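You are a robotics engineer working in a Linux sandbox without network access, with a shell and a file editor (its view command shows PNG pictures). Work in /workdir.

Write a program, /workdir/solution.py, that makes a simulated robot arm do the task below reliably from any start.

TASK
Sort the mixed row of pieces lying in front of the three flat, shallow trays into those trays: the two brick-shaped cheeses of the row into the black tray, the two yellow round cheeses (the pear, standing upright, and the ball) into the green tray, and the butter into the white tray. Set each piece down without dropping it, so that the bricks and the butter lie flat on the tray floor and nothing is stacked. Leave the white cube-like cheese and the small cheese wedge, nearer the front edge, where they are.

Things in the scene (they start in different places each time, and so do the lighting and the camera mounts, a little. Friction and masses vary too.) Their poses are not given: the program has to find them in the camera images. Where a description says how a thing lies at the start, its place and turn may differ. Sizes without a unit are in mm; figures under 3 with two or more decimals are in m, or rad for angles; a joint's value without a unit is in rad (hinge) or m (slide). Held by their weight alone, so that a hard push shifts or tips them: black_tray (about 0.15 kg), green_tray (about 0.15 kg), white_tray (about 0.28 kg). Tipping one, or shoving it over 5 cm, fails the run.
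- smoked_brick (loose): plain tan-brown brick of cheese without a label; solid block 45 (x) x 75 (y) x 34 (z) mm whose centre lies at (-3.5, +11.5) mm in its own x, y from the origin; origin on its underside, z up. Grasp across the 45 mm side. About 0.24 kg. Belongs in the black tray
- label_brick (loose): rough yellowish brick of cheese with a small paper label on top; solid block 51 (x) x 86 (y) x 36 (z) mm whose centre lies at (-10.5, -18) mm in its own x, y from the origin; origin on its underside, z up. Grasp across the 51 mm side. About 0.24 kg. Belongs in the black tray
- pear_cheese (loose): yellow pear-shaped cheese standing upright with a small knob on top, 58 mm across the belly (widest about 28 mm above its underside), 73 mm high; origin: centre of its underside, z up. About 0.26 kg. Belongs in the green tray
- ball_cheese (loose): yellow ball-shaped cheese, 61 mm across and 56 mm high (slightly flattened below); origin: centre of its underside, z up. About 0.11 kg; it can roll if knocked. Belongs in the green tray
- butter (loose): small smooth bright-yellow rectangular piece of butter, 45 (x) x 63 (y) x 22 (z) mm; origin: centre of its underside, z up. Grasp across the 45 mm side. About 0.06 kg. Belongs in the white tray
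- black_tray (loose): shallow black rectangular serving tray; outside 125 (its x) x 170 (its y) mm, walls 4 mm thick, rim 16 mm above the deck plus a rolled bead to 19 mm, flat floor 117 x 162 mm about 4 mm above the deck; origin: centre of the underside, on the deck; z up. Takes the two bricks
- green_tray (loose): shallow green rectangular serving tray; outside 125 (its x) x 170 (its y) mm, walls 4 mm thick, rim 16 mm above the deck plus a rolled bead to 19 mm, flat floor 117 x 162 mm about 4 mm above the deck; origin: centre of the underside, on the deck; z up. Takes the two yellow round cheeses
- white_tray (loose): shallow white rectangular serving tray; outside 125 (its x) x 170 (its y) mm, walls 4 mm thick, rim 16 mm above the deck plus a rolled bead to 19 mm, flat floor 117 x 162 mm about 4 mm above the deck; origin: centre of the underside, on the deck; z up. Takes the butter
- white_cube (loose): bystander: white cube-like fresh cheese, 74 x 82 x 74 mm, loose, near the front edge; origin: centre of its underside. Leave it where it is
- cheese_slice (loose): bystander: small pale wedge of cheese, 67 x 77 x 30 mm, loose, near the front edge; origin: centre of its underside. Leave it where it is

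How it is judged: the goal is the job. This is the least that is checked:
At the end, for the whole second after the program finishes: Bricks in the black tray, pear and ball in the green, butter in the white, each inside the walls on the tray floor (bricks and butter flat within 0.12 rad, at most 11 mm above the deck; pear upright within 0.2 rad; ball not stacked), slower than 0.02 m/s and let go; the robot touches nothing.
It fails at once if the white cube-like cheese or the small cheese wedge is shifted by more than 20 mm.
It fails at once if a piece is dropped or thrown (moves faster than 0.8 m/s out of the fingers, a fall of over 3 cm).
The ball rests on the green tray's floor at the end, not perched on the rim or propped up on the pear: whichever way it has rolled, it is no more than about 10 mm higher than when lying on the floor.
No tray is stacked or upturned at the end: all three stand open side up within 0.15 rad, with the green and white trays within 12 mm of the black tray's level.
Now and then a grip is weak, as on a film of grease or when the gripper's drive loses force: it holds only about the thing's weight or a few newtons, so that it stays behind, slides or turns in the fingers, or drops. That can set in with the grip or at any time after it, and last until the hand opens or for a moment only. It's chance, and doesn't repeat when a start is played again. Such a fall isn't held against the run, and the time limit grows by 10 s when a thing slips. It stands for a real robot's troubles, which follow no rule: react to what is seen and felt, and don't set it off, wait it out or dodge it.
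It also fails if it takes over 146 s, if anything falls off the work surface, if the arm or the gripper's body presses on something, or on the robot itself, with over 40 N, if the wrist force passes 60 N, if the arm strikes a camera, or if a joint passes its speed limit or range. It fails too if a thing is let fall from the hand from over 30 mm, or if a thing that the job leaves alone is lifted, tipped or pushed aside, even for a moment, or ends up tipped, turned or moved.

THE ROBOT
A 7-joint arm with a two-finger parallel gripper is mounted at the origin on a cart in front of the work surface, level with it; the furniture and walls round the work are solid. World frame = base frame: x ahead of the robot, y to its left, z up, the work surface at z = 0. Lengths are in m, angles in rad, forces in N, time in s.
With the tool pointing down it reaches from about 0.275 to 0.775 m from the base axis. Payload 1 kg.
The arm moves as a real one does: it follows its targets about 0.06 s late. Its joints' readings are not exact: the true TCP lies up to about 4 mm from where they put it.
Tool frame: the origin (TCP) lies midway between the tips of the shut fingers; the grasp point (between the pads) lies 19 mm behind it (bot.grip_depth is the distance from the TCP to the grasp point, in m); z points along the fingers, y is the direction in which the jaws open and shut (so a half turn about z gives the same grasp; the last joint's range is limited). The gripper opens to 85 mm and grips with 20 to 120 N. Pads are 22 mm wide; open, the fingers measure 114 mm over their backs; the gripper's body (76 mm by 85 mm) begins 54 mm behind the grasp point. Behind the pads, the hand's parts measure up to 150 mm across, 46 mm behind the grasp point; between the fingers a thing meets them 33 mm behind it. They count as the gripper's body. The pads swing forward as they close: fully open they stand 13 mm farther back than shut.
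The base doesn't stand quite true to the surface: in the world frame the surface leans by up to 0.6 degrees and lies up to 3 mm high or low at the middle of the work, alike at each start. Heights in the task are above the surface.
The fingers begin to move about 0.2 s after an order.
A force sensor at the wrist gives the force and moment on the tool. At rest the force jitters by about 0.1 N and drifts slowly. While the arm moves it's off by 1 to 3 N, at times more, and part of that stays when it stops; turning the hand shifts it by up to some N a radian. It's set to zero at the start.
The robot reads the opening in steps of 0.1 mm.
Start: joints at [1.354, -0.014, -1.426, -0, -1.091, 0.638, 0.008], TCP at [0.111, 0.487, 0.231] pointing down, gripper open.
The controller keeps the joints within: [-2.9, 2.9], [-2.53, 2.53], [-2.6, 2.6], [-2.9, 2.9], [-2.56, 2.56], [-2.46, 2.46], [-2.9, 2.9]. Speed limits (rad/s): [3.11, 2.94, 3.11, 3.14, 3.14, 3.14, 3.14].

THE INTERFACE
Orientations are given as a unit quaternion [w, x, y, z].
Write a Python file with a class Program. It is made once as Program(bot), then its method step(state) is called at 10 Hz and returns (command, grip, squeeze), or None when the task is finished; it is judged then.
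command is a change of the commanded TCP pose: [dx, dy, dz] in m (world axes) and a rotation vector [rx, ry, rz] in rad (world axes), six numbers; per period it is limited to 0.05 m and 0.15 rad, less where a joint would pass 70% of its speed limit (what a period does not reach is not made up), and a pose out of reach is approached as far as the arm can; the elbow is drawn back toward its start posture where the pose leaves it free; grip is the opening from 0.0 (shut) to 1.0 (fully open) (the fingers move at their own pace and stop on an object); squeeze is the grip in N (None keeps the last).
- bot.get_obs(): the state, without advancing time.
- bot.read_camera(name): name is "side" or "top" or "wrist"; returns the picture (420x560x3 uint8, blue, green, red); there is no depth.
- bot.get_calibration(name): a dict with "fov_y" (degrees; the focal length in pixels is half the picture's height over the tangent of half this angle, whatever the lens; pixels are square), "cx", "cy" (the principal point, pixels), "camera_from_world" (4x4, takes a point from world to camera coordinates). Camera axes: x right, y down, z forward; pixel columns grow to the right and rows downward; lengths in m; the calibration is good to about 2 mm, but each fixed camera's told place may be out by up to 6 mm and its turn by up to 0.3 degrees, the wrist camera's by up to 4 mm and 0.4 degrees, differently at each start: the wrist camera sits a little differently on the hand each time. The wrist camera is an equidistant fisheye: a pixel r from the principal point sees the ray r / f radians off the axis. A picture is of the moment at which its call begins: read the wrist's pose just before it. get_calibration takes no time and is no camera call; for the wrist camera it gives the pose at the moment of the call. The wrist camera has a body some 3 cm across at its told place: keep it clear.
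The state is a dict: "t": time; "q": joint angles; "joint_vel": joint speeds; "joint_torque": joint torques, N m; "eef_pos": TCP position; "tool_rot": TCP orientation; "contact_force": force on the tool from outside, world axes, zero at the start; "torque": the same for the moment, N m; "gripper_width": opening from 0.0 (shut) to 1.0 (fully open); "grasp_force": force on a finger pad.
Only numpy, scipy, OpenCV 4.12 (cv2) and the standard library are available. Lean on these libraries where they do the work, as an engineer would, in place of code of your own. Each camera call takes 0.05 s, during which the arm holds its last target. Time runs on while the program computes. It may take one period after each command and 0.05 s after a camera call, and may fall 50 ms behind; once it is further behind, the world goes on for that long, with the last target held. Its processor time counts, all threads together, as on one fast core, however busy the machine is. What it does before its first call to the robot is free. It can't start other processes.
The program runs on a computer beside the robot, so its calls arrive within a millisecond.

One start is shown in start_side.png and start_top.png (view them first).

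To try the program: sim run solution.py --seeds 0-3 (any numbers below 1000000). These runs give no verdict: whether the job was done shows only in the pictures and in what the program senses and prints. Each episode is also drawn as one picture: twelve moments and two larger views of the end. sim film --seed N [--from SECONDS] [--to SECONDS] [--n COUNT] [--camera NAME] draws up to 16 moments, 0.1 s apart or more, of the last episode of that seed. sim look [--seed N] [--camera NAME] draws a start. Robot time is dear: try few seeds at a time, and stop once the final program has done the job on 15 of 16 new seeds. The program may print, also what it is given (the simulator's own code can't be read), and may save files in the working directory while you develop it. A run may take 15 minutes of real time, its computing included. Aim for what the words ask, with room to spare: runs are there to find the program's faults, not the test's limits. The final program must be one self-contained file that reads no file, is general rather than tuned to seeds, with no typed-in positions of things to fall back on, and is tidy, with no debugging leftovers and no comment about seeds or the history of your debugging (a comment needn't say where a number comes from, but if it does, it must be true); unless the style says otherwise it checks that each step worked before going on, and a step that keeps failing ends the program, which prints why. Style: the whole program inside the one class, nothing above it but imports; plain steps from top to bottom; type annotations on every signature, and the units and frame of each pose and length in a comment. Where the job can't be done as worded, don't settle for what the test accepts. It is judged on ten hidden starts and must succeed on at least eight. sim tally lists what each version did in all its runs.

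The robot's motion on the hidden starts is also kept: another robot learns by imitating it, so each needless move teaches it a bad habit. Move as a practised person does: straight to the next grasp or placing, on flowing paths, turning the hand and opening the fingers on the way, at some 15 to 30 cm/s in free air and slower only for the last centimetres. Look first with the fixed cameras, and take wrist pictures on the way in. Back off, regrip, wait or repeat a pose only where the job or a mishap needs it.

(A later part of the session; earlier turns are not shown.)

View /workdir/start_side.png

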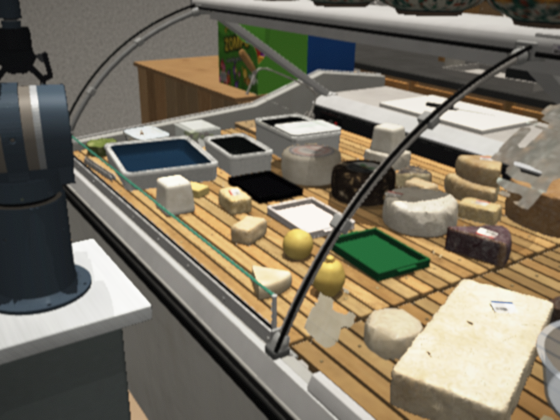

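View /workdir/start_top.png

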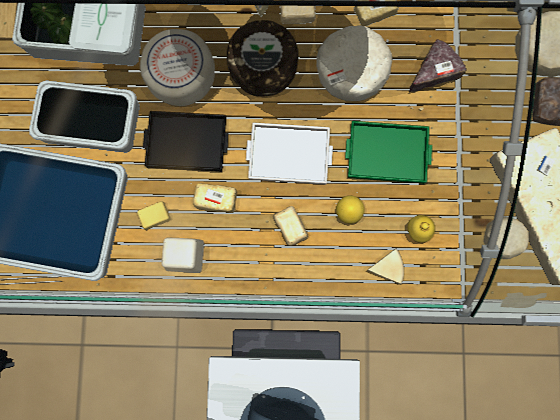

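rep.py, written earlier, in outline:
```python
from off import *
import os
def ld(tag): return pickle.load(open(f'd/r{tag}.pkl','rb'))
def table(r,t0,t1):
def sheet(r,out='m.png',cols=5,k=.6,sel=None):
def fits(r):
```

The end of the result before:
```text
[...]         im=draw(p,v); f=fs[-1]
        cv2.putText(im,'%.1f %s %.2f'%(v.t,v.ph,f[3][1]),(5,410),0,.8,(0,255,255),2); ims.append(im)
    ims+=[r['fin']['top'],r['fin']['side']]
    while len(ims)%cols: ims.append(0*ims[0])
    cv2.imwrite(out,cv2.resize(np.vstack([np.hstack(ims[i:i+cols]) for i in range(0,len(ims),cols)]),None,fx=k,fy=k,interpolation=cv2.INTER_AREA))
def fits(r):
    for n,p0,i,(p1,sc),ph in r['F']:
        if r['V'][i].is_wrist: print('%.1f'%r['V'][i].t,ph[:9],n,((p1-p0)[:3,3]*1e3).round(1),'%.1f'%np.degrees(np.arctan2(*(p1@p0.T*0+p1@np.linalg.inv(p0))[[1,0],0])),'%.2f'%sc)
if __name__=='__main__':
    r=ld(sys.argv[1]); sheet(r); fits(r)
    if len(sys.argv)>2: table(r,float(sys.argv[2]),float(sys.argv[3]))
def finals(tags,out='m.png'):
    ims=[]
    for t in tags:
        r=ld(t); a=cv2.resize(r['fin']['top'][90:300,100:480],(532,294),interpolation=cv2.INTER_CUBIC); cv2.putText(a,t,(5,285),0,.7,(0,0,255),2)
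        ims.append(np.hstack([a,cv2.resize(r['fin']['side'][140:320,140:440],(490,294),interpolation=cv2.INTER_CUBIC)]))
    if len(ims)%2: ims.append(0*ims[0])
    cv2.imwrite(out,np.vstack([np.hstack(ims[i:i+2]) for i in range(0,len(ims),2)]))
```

```bash
cd /workdir && export OMP_NUM_THREADS=1 && cp solution.py v3.py && cat solution.py wrap.txt > dev.py; sim run dev.py --seeds 10-11 | grep -v drawn
```

```text
seed 10: ran (32.44 s, 0.44 s of it while the program computed)
  peaks (forces smoothed over 0.04 s; joint_speed as a share of its limit): {'wrist_N': 24.2, 'joint_speed': 0.37}
  printed:
    tag 65820169
    All five pieces are in their trays after 31.0 s
seed 11: ran (35.58 s, 0.48 s of it while the program computed)
  peaks (forces smoothed over 0.04 s; joint_speed as a share of its limit): {'wrist_N': 20.94, 'joint_speed': 0.45}
  printed:
    tag 40861385
    All five pieces are in their trays after 34.1 s
2 run
```

```bash
cd /workdir && export OMP_NUM_THREADS=1 && python3 -c "
from rep import *
finals(['65820169','40861385'])
for t in ['65820169','40861385']:
    r=ld(t)
    for e in r['E']:
        if e[1]=='set_down': print(e[0],e[2],e[3][0].grip_force,e[3][0].width,e[3][0].disturbed)
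table(ld('65820169'),2,9)
"
```

View /workdir/m.png

```text
7.0417 smoked_brick 0.0 0.045195316159250584 False
12.5917 label_brick 0.0 0.0508447306791569 True
19.0417 pear 0.0 0.05508179156908665 False
24.1917 ball 0.0 0.05816329039812646 False
29.4417 butter 0.0 0.04468173302107728 False
6.6833 smoked_brick 0.0 0.045195316159250584 False
12.4333 ball 0.0 0.056622540983606556 True
18.9833 pear 0.0 0.05495339578454333 False
25.6333 label_brick 0.0 0.052513875878220144 True
32.4833 butter 0.0 0.0442965456674473 False
2.04 reach smoked_b [348.9 348.5 129.5] [381.2 332.1 112. ] F [-0.1  1.  -0.2] M [-0.01 -0.02 -0.01] w 65.0 gf 0.0 cpu 0.001
2.14 reach smoked_b [368.2 334.8 117.9] [400.2 321.2 103.6] F [ 0.8 -0.  -0.2] M [-0.02 -0.01 -0.  ] w 65.0 gf 0.0 cpu 0.000
2.24 reach smoked_b [387.5 323.2 108.7] [417.5 311.2  96. ] F [0.4 0.  0.2] M [-0.01 -0.01 -0.  ] w 65.0 gf 0.0 cpu 0.000
2.34 reach smoked_b [405.9 313.  101. ] [432.7 302.5  89.3] F [ 0.7 -0.2 -0. ] M [-0.   -0.02 -0.  ] w 65.0 gf 0.0 cpu 0.000
2.44 reach smoked_b [422.3 303.7  93.9] [445.6 295.1  83.1] F [-0.   0.1  0.7] M [-0.01 -0.02 -0.01] w 65.0 gf 0.0 cpu 0.000
2.54 reach smoked_b [437.1 296.   87.5] [455.7 289.2  74.7] F [ 0.2 -0.8  0.8] M [-0.02 -0.01 -0.  ] w 65.0 gf 0.0 cpu 0.006
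2.69 reach smoked_b [449.8 291.2  80.7] [463.2 284.8  64.6] F [-0.6  0.4  0.3] M [ 0.03  0.04 -0.  ] w 65.0 gf 0.0 cpu 0.026
2.79 reach smoked_b [459.2 287.4  72.3] [467.5 282.1  53.8] F [ 0.1  0.9 -0.2] M [-0.01 -0.03 -0.01] w 65.0 gf 0.0 cpu 0.000
2.89 reach smoked_b [465.8 283.3  60.7] [468.3 281.4  43.5] F [ 0.1 -0.2 -0.1] M [-0.03 -0.01 -0.  ] w 65.0 gf 0.0 cpu 0.000
2.99 reach smoked_b [470.4 282.5  51.2] [468.3 281.4  33.4] F [0.8 0.5 0.3] M [-0.01 -0.03 -0.  ] w 65.0 gf 0.0 cpu 0.000
3.09 reach smoked_b [471.  282.7  41.4] [468.3 281.4  24.3] F [-0.1 -0.1 -0.2] M [ 0.01 -0.01  0.  ] w 65.0 gf 0.0 cpu 0.000
3.19 reach smoked_b [469.5 281.8  30.6] [468.3 281.4  17.2] F [-0.7  0.1 -0.5] M [-0.02  0.    0.01] w 65.0 gf 0.0 cpu 0.000
3.29 reach smoked_b [468.6 281.2  21.4] [468.3 281.4  13.3] F [-0.8  0.2 -0.6] M [-0.01 -0.    0.  ] w 65.0 gf 0.0 cpu 0.000
3.39 grasp smoked_b [468.3 281.1  15.3] [468.3 281.4  12.8] F [-0.1 -0.  -0.4] M [-0.01 -0.   -0.  ] w 65.0 gf 0.0 cpu 0.001
3.49 grasp smoked_b [468.4 281.1  13. ] [468.3 281.4  12.8] F [-0.2  0.1 -0.5] M [-0.01  0.   -0.  ] w 65.0 gf 0.0 cpu 0.000
3.59 grasp smoked_b [468.5 281.2  13. ] [468.3 281.4  12.8] F [0.  0.2 0. ] M [-0.01 -0.01  0.  ] w 65.0 gf 0.0 cpu 0.000
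3.69 grasp smoked_b [468.4 281.3  13. ] [468.3 281.4  12.8] F [0.3 0.2 0.2] M [-0. -0. -0.] w 52.0 gf 0.0 cpu 0.000
3.79 grasp smoked_b [468.7 281.6  13.2] [468.3 281.4  12.8] F [-1.6 -0.5 19.5] M [-0.13  0.35  0.01] w 45.2 gf 31.5 cpu 0.000
3.89 carry smoked_b [468.7 281.6  13.2] [468.3 281.4  16.7] F [-1.6 -0.7 18.3] M [-0.16  0.34  0.01] w 45.2 gf 31.4 cpu 0.003
3.99 carry smoked_b [468.7 281.5  13.2] [468.3 281.4  26. ] F [-1.7 -0.6 16.4] M [-0.14  0.3   0.01] w 45.2 gf 31.3 cpu 0.001
4.09 carry smoked_b [467.1 280.6  14.7] [468.4 281.1  37.4] F [ 0.5  0.6 -3.5] M [ 0.01 -0.02 -0.  ] w 45.2 gf 30.7 cpu 0.000
4.19 carry smoked_b [464.7 279.2  24.3] [469.5 277.4  47.5] F [-0.3  0.1 -2.9] M [-0.02  0.05 -0.01] w 45.2 gf 30.7 cpu 0.000
4.29 carry smoked_b [467.7 280.3  39.7] [471.9 269.9  52.8] F [-0.6  1.  -1.2] M [ 0.06 -0.01  0.  ] w 45.2 gf 30.7 cpu 0.001
4.39 carry smoked_b [471.3 276.8  51.7] [475.3 258.9  53. ] F [ 0.   0.6 -0.9] M [ 0.06 -0.02 -0.  ] w 45.2 gf 30.7 cpu 0.001
4.49 carry smoked_b [475.7 267.7  56.9] [479.6 244.8  53. ] F [-0.4  0.4 -1.6] M [ 0.04 -0.01  0.  ] w 45.2 gf 30.7 cpu 0.000
4.59 carry smoked_b [479.6 254.3  57. ] [484.9 228.   53. ] F [ 0.5 -1.  -2. ] M [ 0.03 -0.02  0.  ] w 45.2 gf 30.8 cpu 0.001
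4.69 carry smoked_b [482.6 237.3  54.6] [490.9 208.6  53. ] F [-0.5 -0.3 -2.5] M [ 0.01 -0.   -0.01] w 45.2 gf 30.7 cpu 0.000
4.79 carry smoked_b [487.5 218.7  53.8] [497.5 187.2  53. ] F [-0.5  0.4 -2.5] M [ 0.01  0.01 -0.  ] w 45.2 gf 30.8 cpu 0.000
4.89 carry smoked_b [494.  198.4  54. ] [504.7 164.1  53. ] F [-0.3  1.2 -2. ] M [ 0.01 -0.01 -0.  ] w 45.2 gf 30.8 cpu 0.000
4.99 carry smoked_b [501.  176.2  54.2] [512.3 139.5  53. ] F [-0.8  0.4 -2.3] M [ 0.02 -0.   -0.01] w 45.2 gf 30.8 cpu 0.000
5.09 carry smoked_b [508.3 152.3  54.3] [520.2 113.9  53. ] F [ 0.6 -0.1 -2.8] M [ 0.01 -0.04 -0.  ] w 45.2 gf 30.8 cpu 0.000
5.19 carry smoked_b [515.2 127.   54.3] [528.4  87.6  53. ] F [-0.8  1.1 -3. ] M [ 0.01 -0.02 -0.  ] w 45.2 gf 30.8 cpu 0.000
5.29 carry smoked_b [521.7 100.7  54.4] [536.7  60.9  53. ] F [ 0.  -0.6 -2.3] M [-0.01  0.01 -0.  ] w 45.2 gf 30.8 cpu 0.000
5.39 carry smoked_b [529.4  74.2  54.8] [544.9  34.2  53. ] F [ 0.7  0.4 -2.8] M [-0.01  0.   -0.01] w 45.2 gf 30.8 cpu 0.000
5.49 carry smoked_b [538.   47.6  55.1] [553.1   7.9  53. ] F [ 0.4  0.9 -2.7] M [-0.01 -0.01 -0.  ] w 45.2 gf 30.8 cpu 0.000
5.59 carry smoked_b [546.1  21.1  55.1] [561.1 -17.8  53. ] F [-0.1  1.  -1.3] M [-0.   -0.01 -0.  ] w 45.2 gf 30.8 cpu 0.000
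5.69 carry smoked_b [554.1  -4.9  55.1] [568.7 -42.5  53. ] F [-0.1  0.5 -2.1] M [-0.01  0.   -0.  ] w 45.2 gf 30.8 cpu 0.000
5.79 carry smoked_b [561.9 -30.1  55.1] [575.9 -65.8  53. ] F [-0.1 -0.2 -2.9] M [-0.02 -0.    0.  ] w 45.2 gf 30.8 cpu 0.000
5.89 carry smoked_b [569.4 -54.1  55.2] [582.6 -87.4  53. ] F [ 0.5  0.7 -2.4] M [-0.02 -0.01 -0.01] w 45.2 gf 30.8 cpu 0.001
5.99 carry smoked_b [576.4 -76.6  55.2] [ 588.7 -106.9   53. ] F [-0.7  1.3 -1.5] M [-0.03 -0.01 -0.01] w 45.2 gf 30.8 cpu 0.000
6.09 carry smoked_b [582.8 -97.3  55.2] [ 594.  -124.1   53. ] F [ 0.2  0.3 -1.8] M [-0.03 -0.01  0.  ] w 45.2 gf 30.8 cpu 0.000
6.19 carry smoked_b [ 588.8 -115.7   55.2] [ 598.5 -138.5   52.5] F [-0.7 -1.1 -2.7] M [-0.03  0.01  0.  ] w 45.2 gf 30.8 cpu 0.006
6.34 carry smoked_b [ 595.1 -130.9   54.4] [ 601.7 -150.4   49.2] F [ 0.3  1.5 -2.4] M [0.08 0.04 0.  ] w 45.2 gf 30.8 cpu 0.071
6.44 carry smoked_b [ 599.5 -142.9   52.7] [ 603.5 -159.5   43.6] F [-0.1 -0.2 -1.5] M [-0.02 -0.01 -0.01] w 45.2 gf 30.8 cpu 0.000
6.54 carry smoked_b [ 603.4 -154.8   48.3] [ 604.4 -164.2   36.8] F [ 0.8  0.2 -1.7] M [-0.05 -0.03 -0.01] w 45.2 gf 30.8 cpu 0.000
6.64 carry smoked_b [ 603.8 -162.1   41.1] [ 604.6 -164.7   29.7] F [ 1.1  0.3 -2.3] M [-0.06 -0.02 -0.  ] w 45.2 gf 30.8 cpu 0.000
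6.74 carry smoked_b [ 603.4 -164.5   34.1] [ 604.6 -164.7   23.6] F [-0.3  0.  -2.4] M [-0.03  0.06  0.  ] w 45.2 gf 30.7 cpu 0.001
6.84 carry smoked_b [ 606.4 -165.3   29.6] [ 604.6 -164.7   19.3] F [ 0.3  0.1 -1.5] M [-0.03 -0.03  0.  ] w 45.2 gf 30.7 cpu 0.001
6.94 carry smoked_b [ 606.1 -165.2   24.1] [ 604.6 -164.7   18. ] F [ 0.4  0.1 -1.7] M [-0.01  0.01  0.  ] w 45.2 gf 30.7 cpu 0.001
7.04 set_down smoke [ 604.6 -164.8   19.6] [ 604.6 -164.7   17. ] F [ 0.4  0.4 -2.4] M [-0.    0.02  0.  ] w 45.2 gf 30.7 cpu 0.000
7.14 set_down smoke [ 604.5 -164.8   18.3] [ 604.6 -164.7   16. ] F [ 0.6 -0.2 -2.4] M [-0.01  0.02  0.01] w 45.2 gf 30.7 cpu 0.000
7.24 set_down smoke [ 605.1 -164.9   17.9] [ 604.6 -164.7   15. ] F [ 0.3  0.2 -2. ] M [-0.01 -0.   -0.  ] w 45.2 gf 30.7 cpu 0.000
7.34 set_down smoke [ 605.  -164.9   16.9] [ 604.6 -164.7   14. ] F [ 0.3  0.2 -1.8] M [-0.02  0.01  0.  ] w 45.2 gf 30.7 cpu 0.000
7.44 set_down smoke [ 604.7 -164.8   15.5] [ 604.6 -164.7   13. ] F [ 0.1  0.4 -1.9] M [-0.01  0.01 -0.  ] w 45.2 gf 30.7 cpu 0.000
7.54 set_down smoke [ 604.8 -164.8   14.9] [ 604.6 -164.7   14.9] F [-2.7  0.2 12.9] M [0.17 0.59 0.03] w 45.2 gf 32.3 cpu 0.007
7.64 set_down smoke [ 604.8 -164.8   14.9] [ 604.6 -164.7   14.9] F [-2.9 -0.1 13. ] M [0.18 0.59 0.03] w 45.2 gf 32.3 cpu 0.000
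7.74 set_down smoke [ 604.8 -164.9   14.9] [ 604.6 -164.7   14.9] F [-2.7  0.2 13. ] M [0.19 0.59 0.03] w 45.2 gf 32.3 cpu 0.001
7.84 set_down smoke [ 604.7 -164.8   14.8] [ 604.6 -164.7   17.5] F [0.1 0.1 0. ] M [-0.02  0.01  0.  ] w 53.2 gf 0.0 cpu 0.000
7.94 set_down smoke [ 604.7 -164.8   14.7] [ 604.6 -164.7   24.3] F [-0.   0.4  0.1] M [-0.02  0.01  0.  ] w 53.2 gf 0.0 cpu 0.000
8.04 set_down smoke [ 603.  -164.3   15. ] [ 604.6 -164.7   33.9] F [ 0.3 -0.3 -0.7] M [-0.02 -0.01  0.01] w 53.2 gf 0.0 cpu 0.000
8.14 set_down smoke [ 600.8 -163.5   21.8] [ 604.6 -164.7   44.9] F [-0.3  1.1 -1.1] M [0.   0.03 0.  ] w 53.2 gf 0.0 cpu 0.000
8.24 set_down smoke [ 603.  -163.9   35.6] [ 604.6 -164.7   55.9] F [-0.3  0.6  0.4] M [-0.01 -0.   -0.  ] w 53.2 gf 0.0 cpu 0.006
8.39 reach label_br [ 605.8 -164.5   51.3] [ 603.1 -164.4   65.9] F [-0.1  0.5 -0.4] M [-0.01 -0.02  0.  ] w 53.2 gf 0.0 cpu 0.062
8.49 reach label_br [ 603.7 -163.9   60.3] [ 599.1 -163.5   72.7] F [ 0.8 -0.  -0.4] M [-0. -0.  0.] w 53.2 gf 0.0 cpu 0.000
8.59 reach label_br [ 603.  -163.2   70.7] [ 592.9 -162.    75.3] F [-0.2  0.3  0.3] M [-0.    0.01  0.01] w 53.2 gf 0.0 cpu 0.000
8.69 reach label_br [ 600.6 -162.8   79.7] [ 584.8 -160.2   75.3] F [0.6 0.3 1. ] M [-0.02 -0.04 -0.  ] w 66.1 gf 0.0 cpu 0.000
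8.79 reach label_br [ 593.2 -161.    81.6] [ 575.2 -157.9   75.3] F [ 0.6 -0.5 -0.6] M [ 0.   -0.02  0.01] w 71.0 gf 0.0 cpu 0.000
8.89 reach label_br [ 583.4 -158.6   80.3] [ 564.4 -155.4   75.3] F [-1.   0.6 -0.5] M [-0.   -0.01  0.01] w 71.0 gf 0.0 cpu 0.000
8.99 reach label_br [ 572.8 -156.2   79.7] [ 552.8 -152.7   75.3] F [-0.2  0.8  0.2] M [0.01 0.   0.01] w 71.0 gf 0.0 cpu 0.000
```

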